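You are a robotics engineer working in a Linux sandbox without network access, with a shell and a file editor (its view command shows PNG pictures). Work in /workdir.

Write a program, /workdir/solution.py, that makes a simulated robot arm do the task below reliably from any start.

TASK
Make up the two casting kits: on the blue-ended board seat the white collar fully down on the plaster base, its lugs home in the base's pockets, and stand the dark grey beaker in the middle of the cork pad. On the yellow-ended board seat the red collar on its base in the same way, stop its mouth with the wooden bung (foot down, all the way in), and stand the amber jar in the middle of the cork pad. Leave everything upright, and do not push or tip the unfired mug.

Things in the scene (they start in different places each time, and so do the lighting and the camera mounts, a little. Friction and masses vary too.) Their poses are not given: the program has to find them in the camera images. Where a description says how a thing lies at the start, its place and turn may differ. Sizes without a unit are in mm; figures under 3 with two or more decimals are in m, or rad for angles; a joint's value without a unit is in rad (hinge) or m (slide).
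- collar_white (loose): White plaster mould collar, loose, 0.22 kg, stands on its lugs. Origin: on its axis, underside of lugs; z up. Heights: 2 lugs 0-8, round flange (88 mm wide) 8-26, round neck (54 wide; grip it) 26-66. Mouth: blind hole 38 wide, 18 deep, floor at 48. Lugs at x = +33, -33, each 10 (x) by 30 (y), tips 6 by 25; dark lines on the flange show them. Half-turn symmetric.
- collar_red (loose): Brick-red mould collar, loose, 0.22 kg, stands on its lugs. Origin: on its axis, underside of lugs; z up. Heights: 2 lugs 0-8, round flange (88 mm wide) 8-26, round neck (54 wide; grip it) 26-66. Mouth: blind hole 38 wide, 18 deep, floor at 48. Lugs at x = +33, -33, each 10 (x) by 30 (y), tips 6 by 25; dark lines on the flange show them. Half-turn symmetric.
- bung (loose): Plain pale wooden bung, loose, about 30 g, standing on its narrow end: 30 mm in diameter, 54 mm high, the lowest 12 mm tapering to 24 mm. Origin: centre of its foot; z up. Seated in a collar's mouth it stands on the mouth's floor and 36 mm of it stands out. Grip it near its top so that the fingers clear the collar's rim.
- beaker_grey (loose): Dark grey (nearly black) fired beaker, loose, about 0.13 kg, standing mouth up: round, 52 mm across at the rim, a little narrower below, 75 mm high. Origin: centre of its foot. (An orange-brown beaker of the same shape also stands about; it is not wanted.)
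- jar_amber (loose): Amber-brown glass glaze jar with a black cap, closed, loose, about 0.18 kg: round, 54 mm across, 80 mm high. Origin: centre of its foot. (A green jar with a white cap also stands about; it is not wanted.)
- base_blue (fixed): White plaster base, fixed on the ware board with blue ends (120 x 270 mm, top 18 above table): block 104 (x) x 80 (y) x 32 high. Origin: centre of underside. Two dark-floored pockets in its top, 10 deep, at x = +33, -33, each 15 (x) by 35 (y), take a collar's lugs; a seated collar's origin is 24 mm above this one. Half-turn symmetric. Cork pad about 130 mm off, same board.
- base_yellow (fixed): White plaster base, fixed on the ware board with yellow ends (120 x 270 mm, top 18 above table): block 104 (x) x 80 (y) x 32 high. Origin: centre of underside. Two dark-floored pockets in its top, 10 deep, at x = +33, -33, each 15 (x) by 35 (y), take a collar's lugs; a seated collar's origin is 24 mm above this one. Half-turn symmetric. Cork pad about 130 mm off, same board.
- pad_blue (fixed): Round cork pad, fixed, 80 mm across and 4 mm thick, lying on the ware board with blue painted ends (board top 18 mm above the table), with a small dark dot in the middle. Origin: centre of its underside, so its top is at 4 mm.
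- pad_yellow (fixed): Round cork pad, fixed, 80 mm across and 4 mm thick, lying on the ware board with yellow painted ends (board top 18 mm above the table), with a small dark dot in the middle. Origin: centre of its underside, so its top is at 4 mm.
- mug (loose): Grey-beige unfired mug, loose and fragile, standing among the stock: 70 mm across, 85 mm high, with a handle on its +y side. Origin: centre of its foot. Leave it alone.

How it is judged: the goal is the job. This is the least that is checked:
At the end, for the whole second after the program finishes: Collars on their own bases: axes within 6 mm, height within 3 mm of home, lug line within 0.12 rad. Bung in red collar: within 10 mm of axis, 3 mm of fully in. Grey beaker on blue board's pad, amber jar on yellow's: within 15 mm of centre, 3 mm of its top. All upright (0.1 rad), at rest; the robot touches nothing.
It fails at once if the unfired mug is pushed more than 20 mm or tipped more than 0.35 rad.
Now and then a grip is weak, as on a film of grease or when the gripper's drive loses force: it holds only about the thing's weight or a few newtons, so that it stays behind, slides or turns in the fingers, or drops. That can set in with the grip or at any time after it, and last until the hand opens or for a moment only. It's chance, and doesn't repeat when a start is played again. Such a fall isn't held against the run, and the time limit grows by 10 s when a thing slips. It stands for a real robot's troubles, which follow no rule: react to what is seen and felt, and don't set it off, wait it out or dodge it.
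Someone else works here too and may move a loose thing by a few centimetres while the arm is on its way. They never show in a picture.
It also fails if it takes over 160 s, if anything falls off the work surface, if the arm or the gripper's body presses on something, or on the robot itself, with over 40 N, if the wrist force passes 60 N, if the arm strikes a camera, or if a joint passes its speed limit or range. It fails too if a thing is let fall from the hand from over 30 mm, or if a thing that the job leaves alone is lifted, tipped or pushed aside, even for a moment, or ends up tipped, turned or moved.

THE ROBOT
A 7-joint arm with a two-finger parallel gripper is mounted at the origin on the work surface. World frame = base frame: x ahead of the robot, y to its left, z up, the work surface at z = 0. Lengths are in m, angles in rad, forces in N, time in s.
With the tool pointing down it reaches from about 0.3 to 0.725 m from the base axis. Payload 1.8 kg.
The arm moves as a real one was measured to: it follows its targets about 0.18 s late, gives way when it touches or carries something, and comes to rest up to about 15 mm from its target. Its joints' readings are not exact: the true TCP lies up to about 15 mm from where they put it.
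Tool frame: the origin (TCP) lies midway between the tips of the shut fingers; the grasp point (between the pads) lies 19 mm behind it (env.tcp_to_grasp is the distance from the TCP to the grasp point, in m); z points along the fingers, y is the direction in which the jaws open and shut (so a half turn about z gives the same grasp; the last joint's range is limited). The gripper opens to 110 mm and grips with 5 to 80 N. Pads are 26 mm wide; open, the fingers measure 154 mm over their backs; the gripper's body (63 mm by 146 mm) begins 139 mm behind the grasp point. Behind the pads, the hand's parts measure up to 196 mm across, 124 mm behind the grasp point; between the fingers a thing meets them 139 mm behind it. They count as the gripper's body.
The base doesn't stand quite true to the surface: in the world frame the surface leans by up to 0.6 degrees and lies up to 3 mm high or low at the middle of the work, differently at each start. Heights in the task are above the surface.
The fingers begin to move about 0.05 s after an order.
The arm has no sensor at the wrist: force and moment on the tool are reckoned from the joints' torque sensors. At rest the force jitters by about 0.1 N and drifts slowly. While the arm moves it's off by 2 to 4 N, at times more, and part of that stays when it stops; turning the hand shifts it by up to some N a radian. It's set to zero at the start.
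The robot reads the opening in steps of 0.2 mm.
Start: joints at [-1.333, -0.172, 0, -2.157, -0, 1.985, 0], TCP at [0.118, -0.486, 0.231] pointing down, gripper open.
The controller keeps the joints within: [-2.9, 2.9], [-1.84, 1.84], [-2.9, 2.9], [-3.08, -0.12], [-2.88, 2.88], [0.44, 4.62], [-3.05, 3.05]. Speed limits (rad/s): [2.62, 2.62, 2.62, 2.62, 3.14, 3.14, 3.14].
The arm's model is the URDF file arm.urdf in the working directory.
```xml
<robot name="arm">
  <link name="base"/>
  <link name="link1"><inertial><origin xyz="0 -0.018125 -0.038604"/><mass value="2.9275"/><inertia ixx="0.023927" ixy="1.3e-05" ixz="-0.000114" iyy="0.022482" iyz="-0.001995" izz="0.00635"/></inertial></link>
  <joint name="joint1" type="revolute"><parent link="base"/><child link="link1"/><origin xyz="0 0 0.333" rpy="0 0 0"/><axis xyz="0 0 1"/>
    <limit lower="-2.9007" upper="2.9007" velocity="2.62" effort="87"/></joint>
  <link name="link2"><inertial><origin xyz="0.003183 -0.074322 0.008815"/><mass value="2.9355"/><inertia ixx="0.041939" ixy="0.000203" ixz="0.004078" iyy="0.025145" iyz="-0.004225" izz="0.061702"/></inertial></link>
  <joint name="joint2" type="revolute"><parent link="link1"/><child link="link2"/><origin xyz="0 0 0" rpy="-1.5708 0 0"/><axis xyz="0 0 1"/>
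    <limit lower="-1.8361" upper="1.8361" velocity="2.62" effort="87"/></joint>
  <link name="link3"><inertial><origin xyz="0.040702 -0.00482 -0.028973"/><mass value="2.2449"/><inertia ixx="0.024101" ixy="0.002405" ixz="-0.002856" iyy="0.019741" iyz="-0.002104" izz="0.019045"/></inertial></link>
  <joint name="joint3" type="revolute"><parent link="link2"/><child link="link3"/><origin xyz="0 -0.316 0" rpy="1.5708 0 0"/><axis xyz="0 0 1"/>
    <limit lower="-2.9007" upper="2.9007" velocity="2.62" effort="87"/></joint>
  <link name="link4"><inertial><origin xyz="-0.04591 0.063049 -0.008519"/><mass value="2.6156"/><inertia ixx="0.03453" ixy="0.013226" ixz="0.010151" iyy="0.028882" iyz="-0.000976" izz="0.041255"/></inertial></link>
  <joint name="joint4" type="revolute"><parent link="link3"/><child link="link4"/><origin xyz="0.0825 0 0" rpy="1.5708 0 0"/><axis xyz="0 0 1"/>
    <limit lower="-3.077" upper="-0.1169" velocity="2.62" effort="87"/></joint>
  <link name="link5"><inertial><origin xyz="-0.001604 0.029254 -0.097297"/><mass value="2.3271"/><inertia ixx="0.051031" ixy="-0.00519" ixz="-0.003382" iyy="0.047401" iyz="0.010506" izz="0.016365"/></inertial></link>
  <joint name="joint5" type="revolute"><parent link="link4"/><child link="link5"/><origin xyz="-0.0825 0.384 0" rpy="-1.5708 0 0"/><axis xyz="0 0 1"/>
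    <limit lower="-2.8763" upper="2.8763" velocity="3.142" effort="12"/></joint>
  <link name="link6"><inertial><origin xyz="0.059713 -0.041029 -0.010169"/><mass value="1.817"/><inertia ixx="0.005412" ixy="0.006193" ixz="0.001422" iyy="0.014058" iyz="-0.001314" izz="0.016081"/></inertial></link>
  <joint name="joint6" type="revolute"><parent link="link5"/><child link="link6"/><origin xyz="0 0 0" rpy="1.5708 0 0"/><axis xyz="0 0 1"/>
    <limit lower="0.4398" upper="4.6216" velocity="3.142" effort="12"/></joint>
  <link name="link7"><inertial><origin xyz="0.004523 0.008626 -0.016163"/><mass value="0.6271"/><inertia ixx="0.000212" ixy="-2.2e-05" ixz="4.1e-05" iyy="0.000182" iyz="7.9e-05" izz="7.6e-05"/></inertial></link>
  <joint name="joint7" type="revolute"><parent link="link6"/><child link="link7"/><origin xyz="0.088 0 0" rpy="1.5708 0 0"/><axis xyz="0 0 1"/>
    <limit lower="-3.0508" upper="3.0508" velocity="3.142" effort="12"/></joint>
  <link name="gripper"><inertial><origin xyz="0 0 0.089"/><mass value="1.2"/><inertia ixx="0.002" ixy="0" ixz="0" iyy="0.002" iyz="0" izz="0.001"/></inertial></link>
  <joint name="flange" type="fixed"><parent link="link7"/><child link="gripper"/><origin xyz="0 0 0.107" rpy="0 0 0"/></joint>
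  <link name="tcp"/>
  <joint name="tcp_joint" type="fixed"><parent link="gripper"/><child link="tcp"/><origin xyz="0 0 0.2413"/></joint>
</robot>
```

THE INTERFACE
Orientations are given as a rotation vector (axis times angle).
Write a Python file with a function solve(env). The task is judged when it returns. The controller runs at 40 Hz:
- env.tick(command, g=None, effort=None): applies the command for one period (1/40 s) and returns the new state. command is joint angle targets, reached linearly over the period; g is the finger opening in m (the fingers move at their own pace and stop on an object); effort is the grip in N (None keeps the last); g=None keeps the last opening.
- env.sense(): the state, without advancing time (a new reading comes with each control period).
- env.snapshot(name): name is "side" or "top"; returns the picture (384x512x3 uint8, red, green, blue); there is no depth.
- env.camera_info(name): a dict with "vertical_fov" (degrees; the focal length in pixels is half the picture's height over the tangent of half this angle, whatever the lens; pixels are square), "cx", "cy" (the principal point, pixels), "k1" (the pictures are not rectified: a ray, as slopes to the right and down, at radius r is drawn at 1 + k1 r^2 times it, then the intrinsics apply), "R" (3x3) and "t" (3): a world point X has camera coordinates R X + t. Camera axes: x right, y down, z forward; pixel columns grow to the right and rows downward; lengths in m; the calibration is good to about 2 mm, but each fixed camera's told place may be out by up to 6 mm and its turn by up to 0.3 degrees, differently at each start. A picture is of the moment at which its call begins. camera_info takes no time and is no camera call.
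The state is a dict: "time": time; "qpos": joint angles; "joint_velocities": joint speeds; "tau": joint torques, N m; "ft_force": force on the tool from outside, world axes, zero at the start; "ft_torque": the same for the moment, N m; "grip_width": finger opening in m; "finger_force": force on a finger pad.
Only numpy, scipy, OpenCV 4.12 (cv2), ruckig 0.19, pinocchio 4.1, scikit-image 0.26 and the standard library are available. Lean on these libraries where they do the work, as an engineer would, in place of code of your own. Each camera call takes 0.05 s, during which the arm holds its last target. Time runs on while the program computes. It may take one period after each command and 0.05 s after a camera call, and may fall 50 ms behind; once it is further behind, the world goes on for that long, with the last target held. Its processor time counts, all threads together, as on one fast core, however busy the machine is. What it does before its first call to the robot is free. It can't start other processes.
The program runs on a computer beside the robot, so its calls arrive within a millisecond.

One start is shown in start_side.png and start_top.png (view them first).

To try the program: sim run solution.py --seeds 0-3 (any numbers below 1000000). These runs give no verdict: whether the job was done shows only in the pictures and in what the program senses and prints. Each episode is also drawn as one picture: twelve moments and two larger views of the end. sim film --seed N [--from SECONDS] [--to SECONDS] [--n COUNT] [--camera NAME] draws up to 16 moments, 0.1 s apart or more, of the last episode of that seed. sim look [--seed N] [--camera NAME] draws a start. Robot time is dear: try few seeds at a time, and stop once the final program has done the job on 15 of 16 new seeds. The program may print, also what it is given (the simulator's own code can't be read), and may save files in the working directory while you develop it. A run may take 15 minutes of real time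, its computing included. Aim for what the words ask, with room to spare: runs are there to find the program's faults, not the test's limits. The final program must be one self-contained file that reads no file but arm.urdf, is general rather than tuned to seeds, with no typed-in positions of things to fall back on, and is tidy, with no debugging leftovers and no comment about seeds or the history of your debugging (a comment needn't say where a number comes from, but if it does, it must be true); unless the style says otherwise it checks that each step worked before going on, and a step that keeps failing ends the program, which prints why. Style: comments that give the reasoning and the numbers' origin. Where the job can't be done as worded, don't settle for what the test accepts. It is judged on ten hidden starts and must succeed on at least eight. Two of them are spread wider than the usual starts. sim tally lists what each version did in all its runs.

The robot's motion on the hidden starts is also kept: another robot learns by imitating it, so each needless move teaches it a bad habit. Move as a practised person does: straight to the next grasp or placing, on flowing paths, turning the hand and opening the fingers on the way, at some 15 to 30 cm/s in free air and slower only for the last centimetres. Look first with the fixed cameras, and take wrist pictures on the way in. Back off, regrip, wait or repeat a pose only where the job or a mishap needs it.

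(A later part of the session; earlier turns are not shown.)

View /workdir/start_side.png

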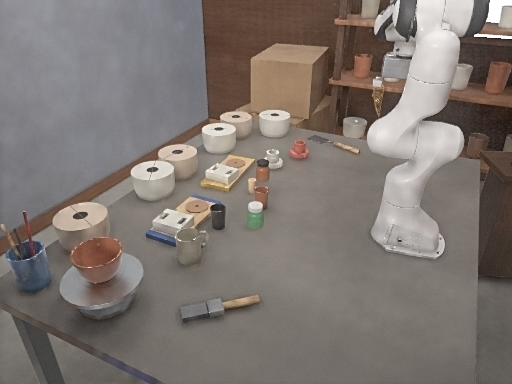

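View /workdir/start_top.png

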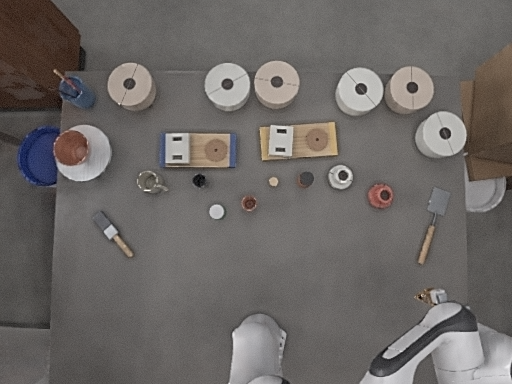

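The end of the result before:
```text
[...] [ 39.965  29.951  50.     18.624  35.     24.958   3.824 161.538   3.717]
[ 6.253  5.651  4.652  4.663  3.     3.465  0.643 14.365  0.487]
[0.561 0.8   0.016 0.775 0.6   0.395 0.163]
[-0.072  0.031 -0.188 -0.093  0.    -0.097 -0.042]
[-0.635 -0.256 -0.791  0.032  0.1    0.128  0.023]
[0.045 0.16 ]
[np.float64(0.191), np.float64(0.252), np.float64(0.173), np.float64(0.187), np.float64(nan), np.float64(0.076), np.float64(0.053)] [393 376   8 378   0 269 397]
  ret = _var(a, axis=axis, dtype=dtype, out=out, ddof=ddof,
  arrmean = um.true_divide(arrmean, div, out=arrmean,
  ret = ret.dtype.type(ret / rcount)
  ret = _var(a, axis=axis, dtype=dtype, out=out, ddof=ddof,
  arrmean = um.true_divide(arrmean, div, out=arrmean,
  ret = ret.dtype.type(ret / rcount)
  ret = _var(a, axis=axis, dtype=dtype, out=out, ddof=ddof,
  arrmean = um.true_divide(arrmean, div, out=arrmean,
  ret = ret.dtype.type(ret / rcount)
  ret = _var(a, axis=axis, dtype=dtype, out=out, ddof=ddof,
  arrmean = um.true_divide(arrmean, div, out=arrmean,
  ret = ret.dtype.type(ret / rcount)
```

```bash
cd /workdir; cat > v5.py <<'E'
import pickle,glob,cv2,numpy as np
fs=sorted(glob.glob('data/cap_*'))+sorted(glob.glob('data/ex2_*'))
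D=[pickle.load(open(f,'rb')) for f in fs][4:]
a=[cv2.resize(d['top'][0][100:290,80:440],None,fx=1.35,fy=1.35,interpolation=cv2.INTER_CUBIC) for d in D]
b=[cv2.resize(d['side'][0][120:310,60:400],None,fx=1.4,fy=1.4,interpolation=cv2.INTER_CUBIC) for d in D]
for n,x in(('a',a),('b',b)):cv2.imwrite(n+'.png',np.vstack([np.hstack(x[i:i+4]) for i in range(0,28,4)])[...,::-1])
E
python3 v5.py
```

View /workdir/a.png

View /workdir/b.png

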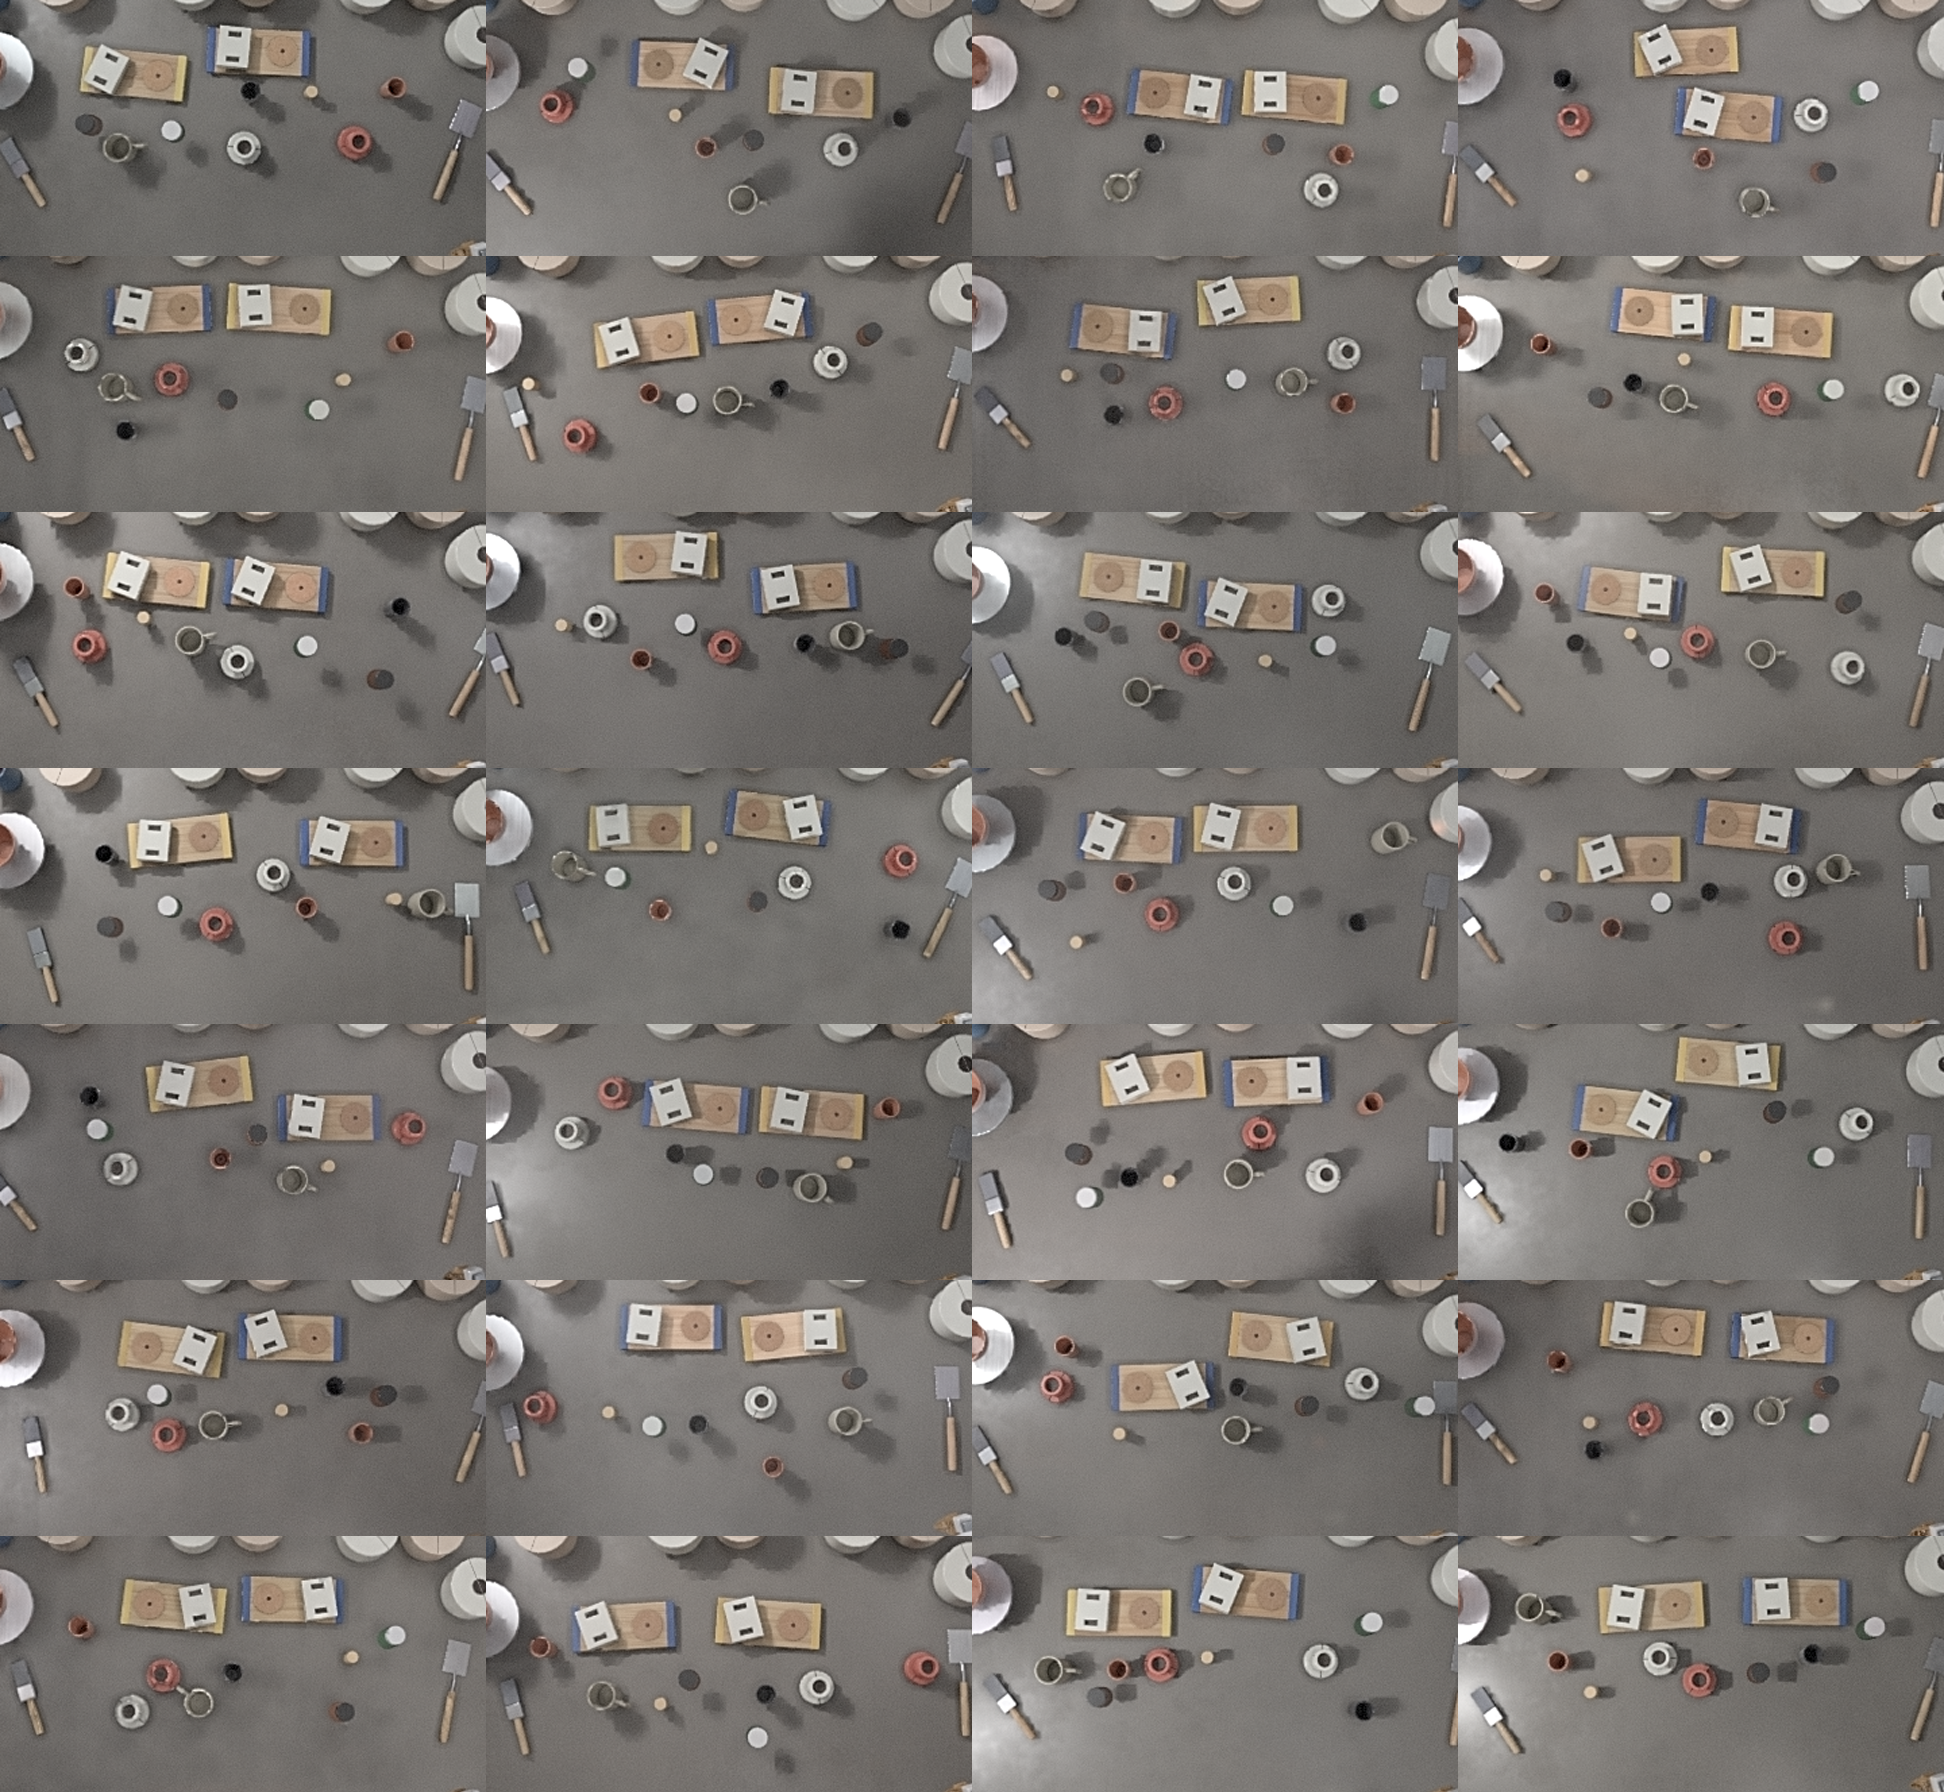

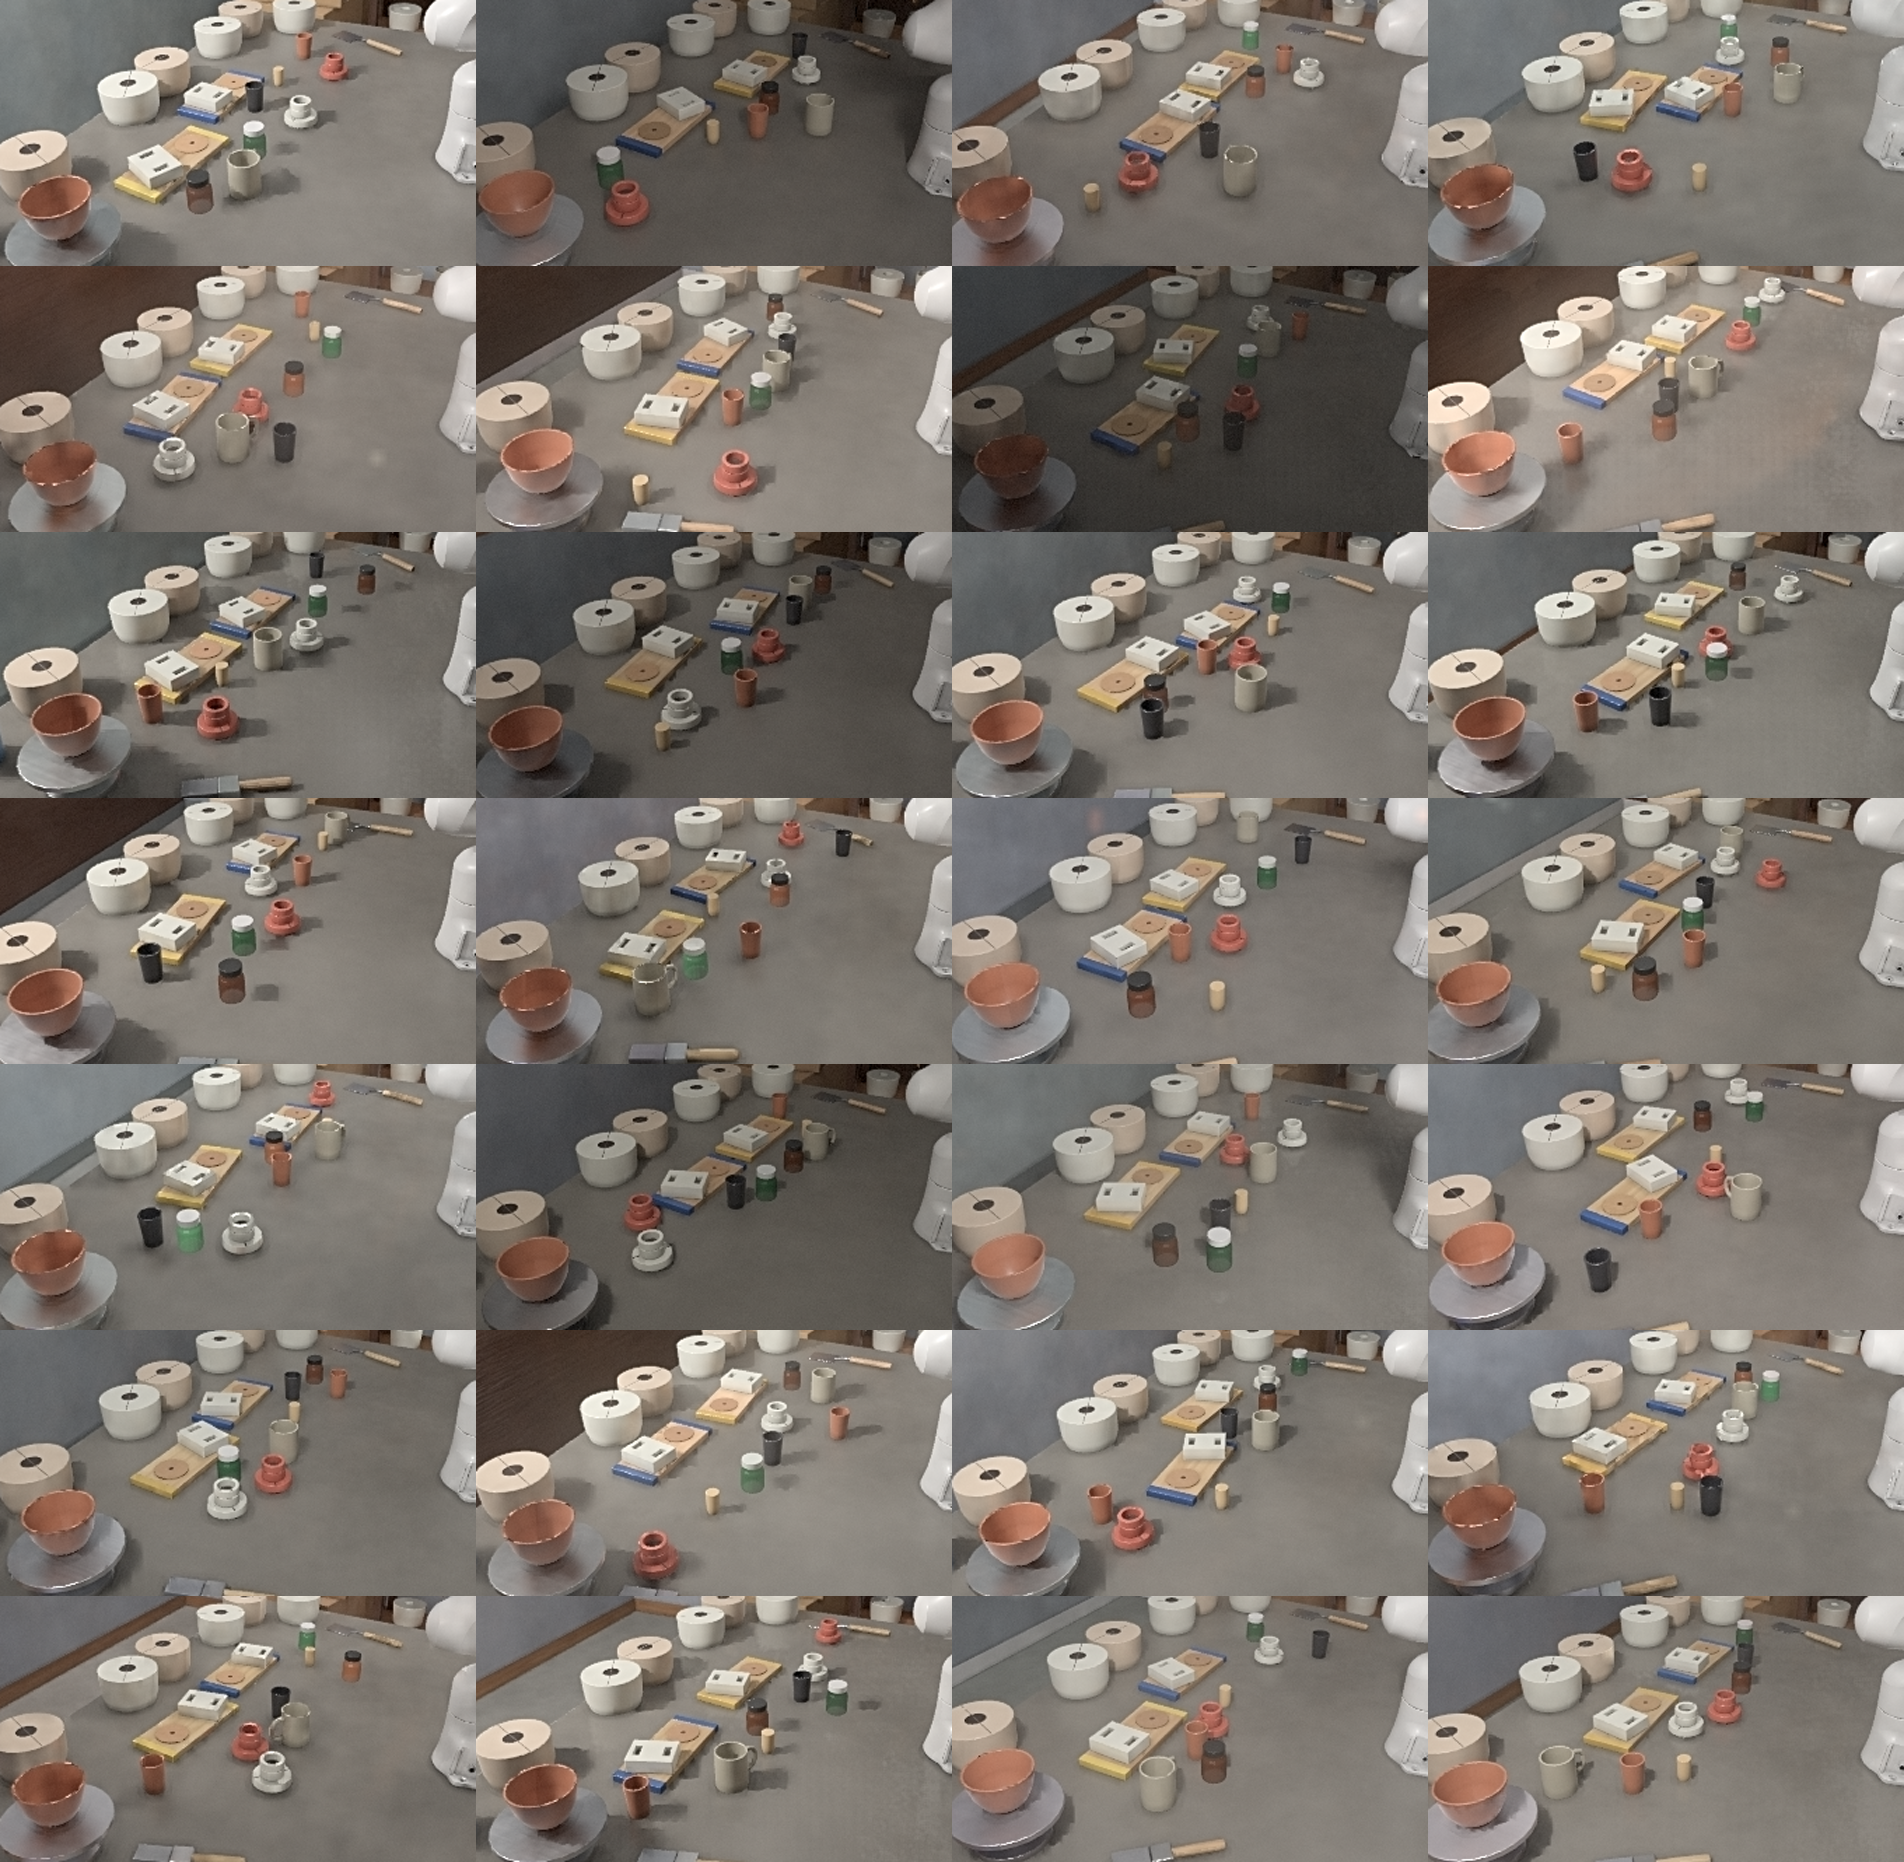

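```bash
cd /workdir; mkdir -p src; cat > src/10_vision.py <<'E'
import itertools

import cv2
import numpy as np
import pinocchio as pin
from numpy.lib.stride_tricks import sliding_window_view
from ruckig import InputParameter, OutputParameter, Ruckig
from scipy.ndimage import map_coordinates, maximum_filter
from scipy.spatial import ConvexHull

cv2.setNumThreads(1)
MM = 1e-3
UP = np.array([0.0, 0.0, 1.0])
norm = np.linalg.norm


class Failure(Exception):
    """A step that cannot be made to work; the text says why."""


def turn(angle):
    return pin.exp3(angle * UP)


def heading(angle):
    return np.array([np.cos(angle), np.sin(angle)])


def wrap_half(angle):
    """The same line, as an angle within a quarter turn of zero."""
    return (angle + np.pi / 2) % np.pi - np.pi / 2


# ---------------------------------------------------------------------------------------------
# Shapes: unions of convex parts, written in mm
# ---------------------------------------------------------------------------------------------

def lathe(*profile):
    """Corners of a body turned about z, from (radius, height) pairs."""
    return np.array([[*(r * heading(a)), z] for r, z in profile for a in np.arange(32) * np.pi / 16])


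def box(xs, ys, zs):
    return np.array(list(itertools.product(xs, ys, zs)), float)


class Shape:
    """Points along the edges and on the faces of convex parts, each given as (corners, colour)."""

    def __init__(self, *parts):
        rng = np.random.default_rng(0)
        edges, faces, self.planes, self.corners = [], [], [], []
        self.colours = [colour for _, colour in parts]
        for index, (corners, _) in enumerate(parts):
            corners = corners * MM
            hull = ConvexHull(corners)
            normals = hull.equations[:, :3]
            self.corners.append(corners)
            self.planes.append(np.unique(hull.equations.round(6), axis=0))
            for i, triangle in enumerate(hull.simplices):
                a, b, c = corners[triangle]
                count = int(norm(np.cross(b - a, c - a)) / 2 / (6 * MM) ** 2 + rng.random())
                faces += [[*(w @ [a, b, c]), *normals[i], index] for w in rng.dirichlet([1, 1, 1], count)]
                for k, j in enumerate(hull.neighbors[i]):
                    if j > i and normals[i] @ normals[j] < 0.9999:
                        a, b = corners[np.delete(triangle, k)]
                        count = max(1, round(norm(b - a) / (5 * MM)))
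                        edges += [[*(a + (b - a) * (n + 0.5) / count), *((b - a) / count), *normals[i], *normals[j]]
                                  for n in range(count)]
        self.edges, self.faces = np.array(edges), np.array(faces)
        # Facets of a round side meet at 11 degrees and only show in outline; over 37 is a real crease.
        self.crease = (self.edges[:, 6:9] * self.edges[:, 9:]).sum(1) < 0.8
        every = np.vstack(self.corners)
        self.centre = (every.min(0) + every.max(0)) / 2
        self.radius, self.height = norm(every[:, :2], axis=1).max(), every[:, 2].max()

    def hides(self, points, eye):
        """Which points the shape screens from the eye (all in its own frame): clip each ray to each part."""
        hidden = np.zeros(len(points), bool)
        for planes in self.planes:
            # The part is shrunk a little so that it does not hide its own surface.
            near = points @ planes[:, :3].T + planes[:, 3] + 0.2 * MM
            drop = near - (planes[:, :3] @ eye + planes[:, 3])
            cut = near / np.where(drop == 0, 1e-12, drop)
            hidden |= np.where(drop >= 0, cut, 0).max(1).clip(0) < np.where(drop < 0, cut, 1).min(1)
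        return hidden


def collar(colour):
    return Shape((lathe((44, 8), (44, 26)), colour), (lathe((27, 26), (27, 66)), colour),
                 (lathe((19, 65.5), (19, 66.5)), "hole"))


def beaker(colour):
    return Shape((lathe((21, 0), (26, 75)), colour))


def jar(glass, cap):
    return Shape((lathe((27, 0), (27, 58), (23, 65)), glass), (lathe((24, 66), (24, 80)), cap))


# Sizes are the task's; those it leaves out (beaker's foot, jar's shoulder and cap) are measured in pictures.
SHAPES = {
    "collar_red": collar("red"),
    "collar_white": collar("white"),
    "jar_green": jar("green", "white"),
    "beaker_orange": beaker("orange"),
    "beaker_grey": beaker("black"),
    "bung": Shape((lathe((12, 0), (15, 12), (15, 54)), "wood")),
    "mug": Shape((lathe((34, 0), (35, 85)), "clay"), (lathe((29, 84.5), (29, 85.5)), None)),
    "jar_amber": jar("amber", "cap"),
}
BASE = Shape((box((-52, 52), (-40, 40), (0, 32)), "white"),
             *[(box((x - 7.5, x + 7.5), (-17.5, 17.5), (31.5, 32.5)), "hole") for x in (-33, 33)])
PAD = Shape((lathe((40, 3), (40, 4)), "cork"), (lathe((4, 3.5), (4, 4.5)), "hole"))
BOARD_TOP = 18 * MM

# Mean and spread of each material as (log brightness, log red/green, log blue/green), all relative to
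# the grey work surface, which cancels the lamp's strength and tint. Measured in pictures.
COLOURS = {
    "white": ((0.55, 0.0, 0.0), (0.25, 0.06, 0.06)),
    "red": ((0.0, 0.5, -0.05), (0.35, 0.17, 0.1)),
    "orange": ((-0.1, 0.45, -0.2), (0.45, 0.17, 0.12)),
    "green": ((-0.1, -0.35, -0.2), (0.45, 0.2, 0.15)),
    "black": ((-1.0, 0.0, 0.05), (0.45, 0.15, 0.15)),
    "wood": ((0.4, 0.12, -0.22), (0.25, 0.07, 0.1)),
    "clay": ((0.05, 0.0, -0.1), (0.35, 0.05, 0.05)),
    "amber": ((-0.2, 0.3, -0.15), (0.35, 0.17, 0.13)),
    "cap": ((-0.4, -0.02, 0.03), (0.25, 0.06, 0.06)),
    "hole": ((-0.5, 0.05, 0.0), (0.4, 0.2, 0.15)),
    "cork": ((0.2, 0.22, -0.2), (0.25, 0.08, 0.1)),
    "blue": ((-0.2, -0.25, 0.4), (0.5, 0.25, 0.25)),
}


# ---------------------------------------------------------------------------------------------
# Cameras and pictures
# ---------------------------------------------------------------------------------------------

class Camera:
    """A pinhole camera with radial distortion; `error` turns it and shifts it from where it is told to be."""

    def __init__(self, info, error):
        self.focal = 192 / np.tan(np.radians(info["vertical_fov"]) / 2)
        self.centre, self.k1 = np.array([info["cx"], info["cy"]]), info["k1"]
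        self.rotation = pin.exp3(error[:3]) @ info["R"]
        self.eye = -info["R"].T @ info["t"] + error[3:]

    def project(self, points):
        local = (points - self.eye) @ self.rotation.T
        slope = local[..., :2] / local[..., 2:]
        return self.centre + self.focal * slope * (1 + self.k1 * (slope ** 2).sum(-1, keepdims=True))

    def locate(self, pixels, height):
        """Where the pixels' rays meet the given height."""
        slope = drawn = (pixels - self.centre) / self.focal
        for _ in range(4):
            slope = drawn / (1 + self.k1 * (slope ** 2).sum(-1, keepdims=True))
        ray = slope @ self.rotation[:2] + self.rotation[2]
        return self.eye + ray * (height - self.eye[2]) / ray[..., 2:]


class View:
    """What a shape at a pose looks like from a camera: its visible edge points and face points."""

    def __init__(self, camera, shape, pose, edges=True):
        def project(points):
            return camera.project(points @ pose.rotation.T + pose.translation)

        eye = pose.actInv(camera.eye)
        self.project, self.colours = project, shape.colours
        self.anchor = project(shape.centre)
        sight = eye - shape.edges[:, :3]
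        first, second = ((sight * shape.edges[:, k:k + 3]).sum(1) > 0 for k in (6, 9))
        seen = shape.edges[edges & ((first != second) | (first & shape.crease))]
        seen = seen[~shape.hides(seen[:, :3], eye)]
        self.points, self.pixels = seen[:, :3], project(seen[:, :3])
        along = project(seen[:, :3] + seen[:, 3:6]) - self.pixels
        self.lengths = norm(along, axis=1) + 1e-9
        self.normals = along[:, ::-1] * [1, -1] / self.lengths[:, None]
        facing = ((eye - shape.faces[:, :3]) * shape.faces[:, 3:6]).sum(1) / norm(eye)
        # Up to about 80 face points, leaving out the glancing ones.
        keep = np.flatnonzero(facing > 0.15)
        keep = keep[::len(keep) // 80 + 1]
        keep = keep[~shape.hides(shape.faces[keep, :3], eye)]
        self.face_pixels, self.face_parts = project(shape.faces[keep, :3]), shape.faces[keep, 6].astype(int)
        self.face_areas = facing[keep]


def sample(image, pixels):
    """Bilinear samples of an image at a 2-D array of pixel positions."""
    return cv2.remap(image, pixels.astype(np.float32), None, cv2.INTER_LINEAR, borderMode=cv2.BORDER_REPLICATE)


class Picture:
    """One picture, scaled by the colour of the work surface, with the searches that are run on it."""

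    SURFACE = box(np.linspace(0.25, 0.65, 15), np.linspace(-0.4, 0.4, 30), [0])

    def __init__(self, image, camera):
        image = image.astype(np.float32)
        grey = np.median(sample(image, camera.project(self.SURFACE)[None])[0], axis=0)
        self.image = cv2.transform(image, np.diag(1 / grey))
        # The small constants keep the noise of dark pixels from blowing up in the logarithm.
        logs = cv2.log(self.image * 0.87 + 0.13)
        self.tones = cv2.transform(logs, np.array([[1 / 3, 1 / 3, 1 / 3], [1, -1, 0], [0, -1, 1]]))
        logs = cv2.log(self.image + 0.5)
        gx, gy = (cv2.Sobel(logs, cv2.CV_32F, *order, scale=1 / 8) for order in ((1, 0), (0, 1)))
        xx, yy, xy = (cv2.transform(g, np.ones((1, 3)) / 3) for g in (gx * gx, gy * gy, gx * gy))
        # Edge direction as a doubled angle, so that it does not matter which side is the brighter, and
        # with a length that saturates, so that a strong stray edge counts no more than a faint true one.
        self.strength = xx + yy
        self.flow = np.stack([xx - yy, 2 * xy]) / (self.strength + 0.03 ** 2)
        self.clear = np.ones(image.shape[:2], np.float32)

    def likeness(self, colour, window=np.s_[:, :]):
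        mean, spread = np.float32(COLOURS[colour])
        scaled = cv2.transform(self.tones[window], np.c_[np.diag(1 / spread), -mean / spread])
        return 1 / (1 + (cv2.transform(scaled * scaled, np.ones((1, 3))) / 4) ** 2)

    def blobs(self, likeness, radius, allowed, count):
        """Pixels at the middle of the strongest patches of about this radius."""
        response = (cv2.blur(likeness, (int(0.75 * radius) * 2 + 1,) * 2)
                    - 0.7 * cv2.blur(likeness, (int(1.7 * radius) * 2 + 1,) * 2)) * allowed
        peaks = np.argwhere((response == maximum_filter(response, int(2 * radius) + 1)) & (response > 0.01))
        return peaks[np.argsort(-response[tuple(peaks.T)])[:count], ::-1].astype(float)

    def screen(self, outlines):
        """Marks the pixels inside these convex outlines, and one beyond, as telling nothing."""
        self.clear = np.ones_like(self.clear)
        for outline in outlines:
            cv2.fillConvexPoly(self.clear, cv2.convexHull(outline.round().astype(np.int32)), 0)
        self.clear = cv2.erode(self.clear, np.ones((3, 3)))

    def search(self, view, reach):
        """Scores every shift of a view by up to reach = (columns, rows). Edges and colours each give up to
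        about a half, a miss gives nothing or less. Returns scores, the shares in sight, and the shifts."""
        reach = np.array(reach, int)
        every = np.vstack([view.pixels, view.face_pixels]).round().astype(int)
        low, high = every.min(0) - reach, every.max(0) + reach + 1
        rows, columns = np.arange(low[1], high[1]), np.arange(low[0], high[0])
        window = np.ix_(rows.clip(0, 383), columns.clip(0, 511))
        clear = self.clear[window] * np.outer((rows >= 0) & (rows < 384), (columns >= 0) & (columns < 512))

        def total(layer, pixels, weights):
            u, v = (pixels.round().astype(int) - low - reach).T
            shifted = sliding_window_view(layer * clear, 2 * reach[::-1] + 1)[v, u]
            return np.tensordot(weights.astype(np.float32), shifted, 1)

        share = view.lengths / view.lengths.sum()
        nx, ny = view.normals.T
        score = 0.7 * (total(self.flow[0][window], view.pixels, share * (nx * nx - ny * ny))
                       + total(self.flow[1][window], view.pixels, share * 2 * nx * ny))
        for part, colour in enumerate(view.colours):
            own = view.face_parts == part
            if colour and own.any():
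                score += total(0.8 * self.likeness(colour, window) - 0.3, view.face_pixels[own],
                               view.face_areas[own] / view.face_areas.sum())
        shifts = np.stack(np.meshgrid(*(np.arange(-r, r + 1) for r in reach)), -1)
        return score.ravel(), total(1, view.pixels, share).ravel(), shifts.reshape(-1, 2)

    def fit(self, view, shift, turning=False):
        """Slides a view's edges onto the picture's, to a fraction of a pixel; optionally turns the shape
        about its z axis too. Returns (columns, rows[, turn]) and the shift's covariance."""
        motion = view.normals
        if turning:
            moved = view.project(view.points @ turn(0.01).T) - view.pixels
            motion = np.c_[motion, (moved * view.normals).sum(1) / 0.01]
        state = np.r_[shift, np.zeros(int(turning))]
        steps = np.arange(-3, 3.01, 0.25)
        for span in (1.5, 1.0):
            middle = view.pixels + state[:2] + view.normals * (motion[:, 2:] @ state[2:])[:, None]
            profile = sample(self.image, middle[:, None] + view.normals[:, None] * steps[:, None])
            # The step in colour across one pixel, at each place along the normal.
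            rise = norm(profile[:, 4:] - profile[:, :-4], axis=2) / (profile.mean((1, 2))[:, None] + 0.5)
            places = steps[2:-2]
            peak = (rise * np.exp(-0.5 * (places / span) ** 2)).argmax(1)
            around = rise ** 2 * (abs(places - places[peak, None]) <= 1)
            error = around @ places / (around.sum(1) + 1e-9)
            height = around.max(1)
            trust = view.lengths * height / (height + 0.12 ** 2) * sample(self.clear, middle[None])[0]
            change = np.zeros(len(state))
            for _ in range(4):
                weight = trust / (1 + ((error - motion @ change) / 0.5) ** 2) ** 2
                information = motion.T * weight @ motion + 0.1 * np.eye(len(state))
                change = np.linalg.solve(information, motion.T @ (weight * error))
            state += change
        return state, 0.7 ** 2 * np.linalg.inv(information)[:2, :2]
E
cat > common.py <<'E'
import pickle,glob,cv2,numpy as np,time
np.set_printoptions(precision=2,suppress=True,linewidth=170)
def load(pat='data/cap_* data/ex2_*'): return [pickle.load(open(f,'rb')) for p in pat.split() for f in sorted(glob.glob(p))]
def crop(img,views,c,r=20,k=6,col=(0,255,0)):
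    u,v=np.round(c).astype(int);P=cv2.copyMakeBorder(img,100,100,100,100,0)
    a=cv2.resize(P[v+100-r:v+100+r,u+100-r:u+100+r],None,fx=k,fy=k,interpolation=cv2.INTER_CUBIC)
    for px in views:
        for p in px:cv2.circle(a,tuple(np.round((p-[u-r,v-r]+.5)*k-.5).astype(int)),1,col,-1)
    return a
def sheet(L,n,fn='a.png'):
    L=L+[L[0]*0]*(-len(L)%n);cv2.imwrite(fn,np.vstack([np.hstack(L[i:i+n]) for i in range(0,len(L),n)])[...,::-1])
E
cat > t1.py <<'E'
from common import *
exec(open('src/10_vision.py').read())
DD=load();out=[];res=[]
KEY={'collar_red':('red',12),'collar_white':('white',12),'jar_green':('white',7),'beaker_orange':('orange',8),'beaker_grey':('black',7),'bung':('wood',5),'mug':('clay',11),'jar_amber':('cap',7)}
for n,d in enumerate(DD):
    t0=time.process_time()
    cam=Camera(d['top_info'],np.zeros(6));pic=Picture(d['top'][0],cam)
    allowed=np.zeros((384,512),np.float32);cv2.fillConvexPoly(allowed,cv2.convexHull(cam.project(box((.24,.7),(-.53,.53),[.04])).astype(np.int32)),1)
    line='';r={}
    for name,sh in SHAPES.items():
        c,rad=KEY[name];C=[]
        for uv in pic.blobs(pic.likeness(c),rad,allowed,8):
            p=cam.locate(uv,sh.height*.7);p[2]=0
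            v=View(cam,sh,pin.SE3(np.eye(3),p));s,vis,sf=pic.search(v,(5,5));i=s.argmax();C.append((s[i],v,sf[i]))
        C.sort(key=lambda c:-c[0]);s,v,sf=C[0]
        for it in range(2):
            st,cov=pic.fit(v,sf);p=cam.locate(v.anchor+st,sh.centre[2]);p[2]=0;v=View(cam,sh,pin.SE3(np.eye(3),p));sf=(0,0)
        line+=' %s %.2f/%.2f'%(name[-5:],s,C[1][0] if len(C)>1 else 0);r[name]=p
        out.append(crop(d['top'][0],[v.pixels],v.anchor,18,3))
    print(n,line,round(time.process_time()-t0,2));res.append(r)
sheet(out,16);pickle.dump(res,open('data/t1.pkl','wb'))
E
OMP_NUM_THREADS=1 python3 t1.py
```

View /workdir/a.png

```text
0  r_red 0.75/0.34 white 0.81/0.53 green 1.00/0.52 range 0.69/0.54 _grey 0.79/0.67 bung 0.72/0.62 mug 0.54/0.19 amber 0.84/0.46 0.2
1  r_red 0.82/0.22 white 0.90/0.56 green 0.96/0.49 range 0.62/0.60 _grey 0.83/0.80 bung 0.63/0.62 mug 0.65/0.28 amber 0.83/0.62 0.12
2  r_red 0.78/0.30 white 0.96/0.57 green 1.01/0.54 range 0.57/0.47 _grey 0.82/0.73 bung 0.78/0.63 mug 0.56/0.24 amber 0.86/0.44 0.12
3  r_red 0.76/0.29 white 0.99/0.53 green 0.96/0.60 range 0.62/0.54 _grey 0.88/0.87 bung 0.75/0.73 mug 0.55/0.22 amber 0.81/0.44 0.12
4  r_red 0.83/0.23 white 0.98/0.55 green 1.01/0.50 range 0.57/0.55 _grey 0.77/0.74 bung 0.75/0.67 mug 0.60/0.21 amber 0.79/0.53 0.12
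5  r_red 0.77/0.29 white 0.96/0.58 green 0.88/0.53 range 0.45/0.45 _grey 0.84/0.83 bung 0.84/0.73 mug 0.64/0.18 amber 0.43/0.42 0.12
6  r_red 0.73/0.31 white 0.97/0.55 green 0.96/0.54 range 0.75/0.58 _grey 0.92/0.79 bung 0.73/0.60 mug 0.49/0.27 amber 0.91/0.34 0.12
7  r_red 0.76/0.27 white 0.98/0.56 green 0.95/0.55 range 0.63/0.50 _grey 0.84/0.73 bung 0.78/0.64 mug 0.53/0.20 amber 0.88/0.39 0.12
8  r_red 0.75/0.28 white 0.89/0.54 green 1.02/0.49 range 0.70/0.51 _grey 0.95/0.82 bung 0.79/0.71 mug 0.56/0.22 amber 0.98/0.46 0.12
9  r_red 0.72/0.21 white 0.96/0.55 green 0.98/0.52 range 0.57/0.51 _grey 0.92/0.77 bung 0.73/0.66 mug 0.67/0.22 amber 0.88/0.59 0.12
10  r_red 0.71/0.28 white 0.95/0.53 green 0.98/0.53 range 0.67/0.46 _grey 0.82/0.75 bung 0.65/0.64 mug 0.65/0.27 amber 0.82/0.50 0.12
11  r_red 0.76/0.28 white 0.94/0.54 green 0.99/0.49 range 0.56/0.54 _grey 0.83/0.83 bung 0.76/0.68 mug 0.62/0.22 amber 0.86/0.51 0.12
12  r_red 0.77/0.21 white 0.96/0.51 green 1.02/0.51 range 0.55/0.49 _grey 0.82/0.74 bung 0.75/0.71 mug 0.70/0.22 amber 0.84/0.52 0.12
13  r_red 0.82/0.20 white 0.91/0.58 green 1.00/0.52 range 0.56/0.52 _grey 0.85/0.77 bung 0.66/0.58 mug 0.71/0.22 amber 0.66/0.58 0.12
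14  r_red 0.74/0.28 white 0.94/0.52 green 0.97/0.55 range 0.60/0.57 _grey 0.82/0.79 bung 0.86/0.69 mug 0.63/0.21 amber 0.78/0.65 0.12
15  r_red 0.77/0.24 white 0.92/0.52 green 1.00/0.53 range 0.49/0.39 _grey 0.87/0.80 bung 0.69/0.64 mug 0.67/0.25 amber 0.75/0.53 0.12
16  r_red 0.76/0.25 white 1.01/0.56 green 0.98/0.49 range 0.62/0.61 _grey 0.76/0.62 bung 0.66/0.64 mug 0.27/0.23 amber 0.83/0.68 0.12
17  r_red 0.82/0.31 white 0.98/0.55 green 0.98/0.47 range 0.62/0.57 _grey 0.83/0.83 bung 0.81/0.62 mug 0.52/0.24 amber 0.83/0.37 0.12
18  r_red 0.80/0.22 white 0.99/0.55 green 1.05/0.52 range 0.61/0.55 _grey 0.80/0.69 bung 0.69/0.61 mug 0.74/0.23 amber 0.81/0.61 0.12
19  r_red 0.75/0.25 white 1.00/0.51 green 1.00/0.48 range 0.52/0.43 _grey 0.98/0.67 bung 0.75/0.66 mug 0.64/0.20 amber 0.72/0.63 0.12
20  r_red 0.75/0.33 white 0.90/0.57 green 0.99/0.55 range 0.58/0.54 _grey 0.73/0.65 bung 0.79/0.66 mug 0.55/0.25 amber 0.80/0.40 0.12
21  r_red 0.71/0.28 white 0.52/0.50 green 0.92/0.54 range 0.64/0.45 _grey 0.94/0.91 bung 0.73/0.69 mug 0.66/0.21 amber 0.61/0.48 0.12
22  r_red 0.85/0.26 white 0.98/0.62 green 0.95/0.47 range 0.61/0.60 _grey 0.84/0.83 bung 0.87/0.67 mug 0.71/0.30 amber 0.75/0.56 0.12
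23  r_red 0.79/0.19 white 0.97/0.58 green 0.99/0.58 range 0.56/0.51 _grey 0.98/0.87 bung 0.89/0.64 mug 0.65/0.27 amber 0.85/0.60 0.12
24  r_red 0.73/0.25 white 0.56/0.53 green 1.00/0.51 range 0.62/0.49 _grey 0.87/0.81 bung 0.85/0.60 mug 0.65/0.24 amber 0.81/0.58 0.12
25  r_red 0.75/0.28 white 0.96/0.55 green 1.01/0.61 range 0.54/0.48 _grey 0.88/0.69 bung 0.69/0.68 mug 0.69/0.17 amber 0.82/0.57 0.12
26  r_red 0.68/0.23 white 0.96/0.56 green 0.51/0.50 range 0.51/0.48 _grey 0.85/0.85 bung 0.80/0.70 mug 0.68/0.26 amber 0.88/0.55 0.12
27  r_red 0.74/0.22 white 0.94/0.55 green 0.93/0.62 range 0.53/0.51 _grey 0.84/0.60 bung 0.81/0.71 mug 0.64/0.25 amber 0.83/0.48 0.12
28  r_red 0.70/0.24 white 0.90/0.53 green 0.95/0.53 range 0.51/0.41 _grey 0.86/0.74 bung 0.79/0.64 mug 0.61/0.27 amber 0.84/0.44 0.12
29  r_red 0.87/0.27 white 0.99/0.55 green 0.98/0.52 range 0.63/0.59 _grey 0.93/0.92 bung 0.86/0.65 mug 0.58/0.25 amber 0.95/0.52 0.12
30  r_red 0.78/0.23 white 0.98/0.53 green 0.93/0.52 range 0.64/0.54 _grey 0.89/0.59 bung 0.85/0.73 mug 0.58/0.20 amber 0.85/0.68 0.12
31  r_red 0.84/0.19 white 0.97/0.55 green 0.89/0.52 range 0.60/0.59 _grey 0.92/0.70 bung 0.70/0.70 mug 0.62/0.23 amber 0.64/0.60 0.11
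```

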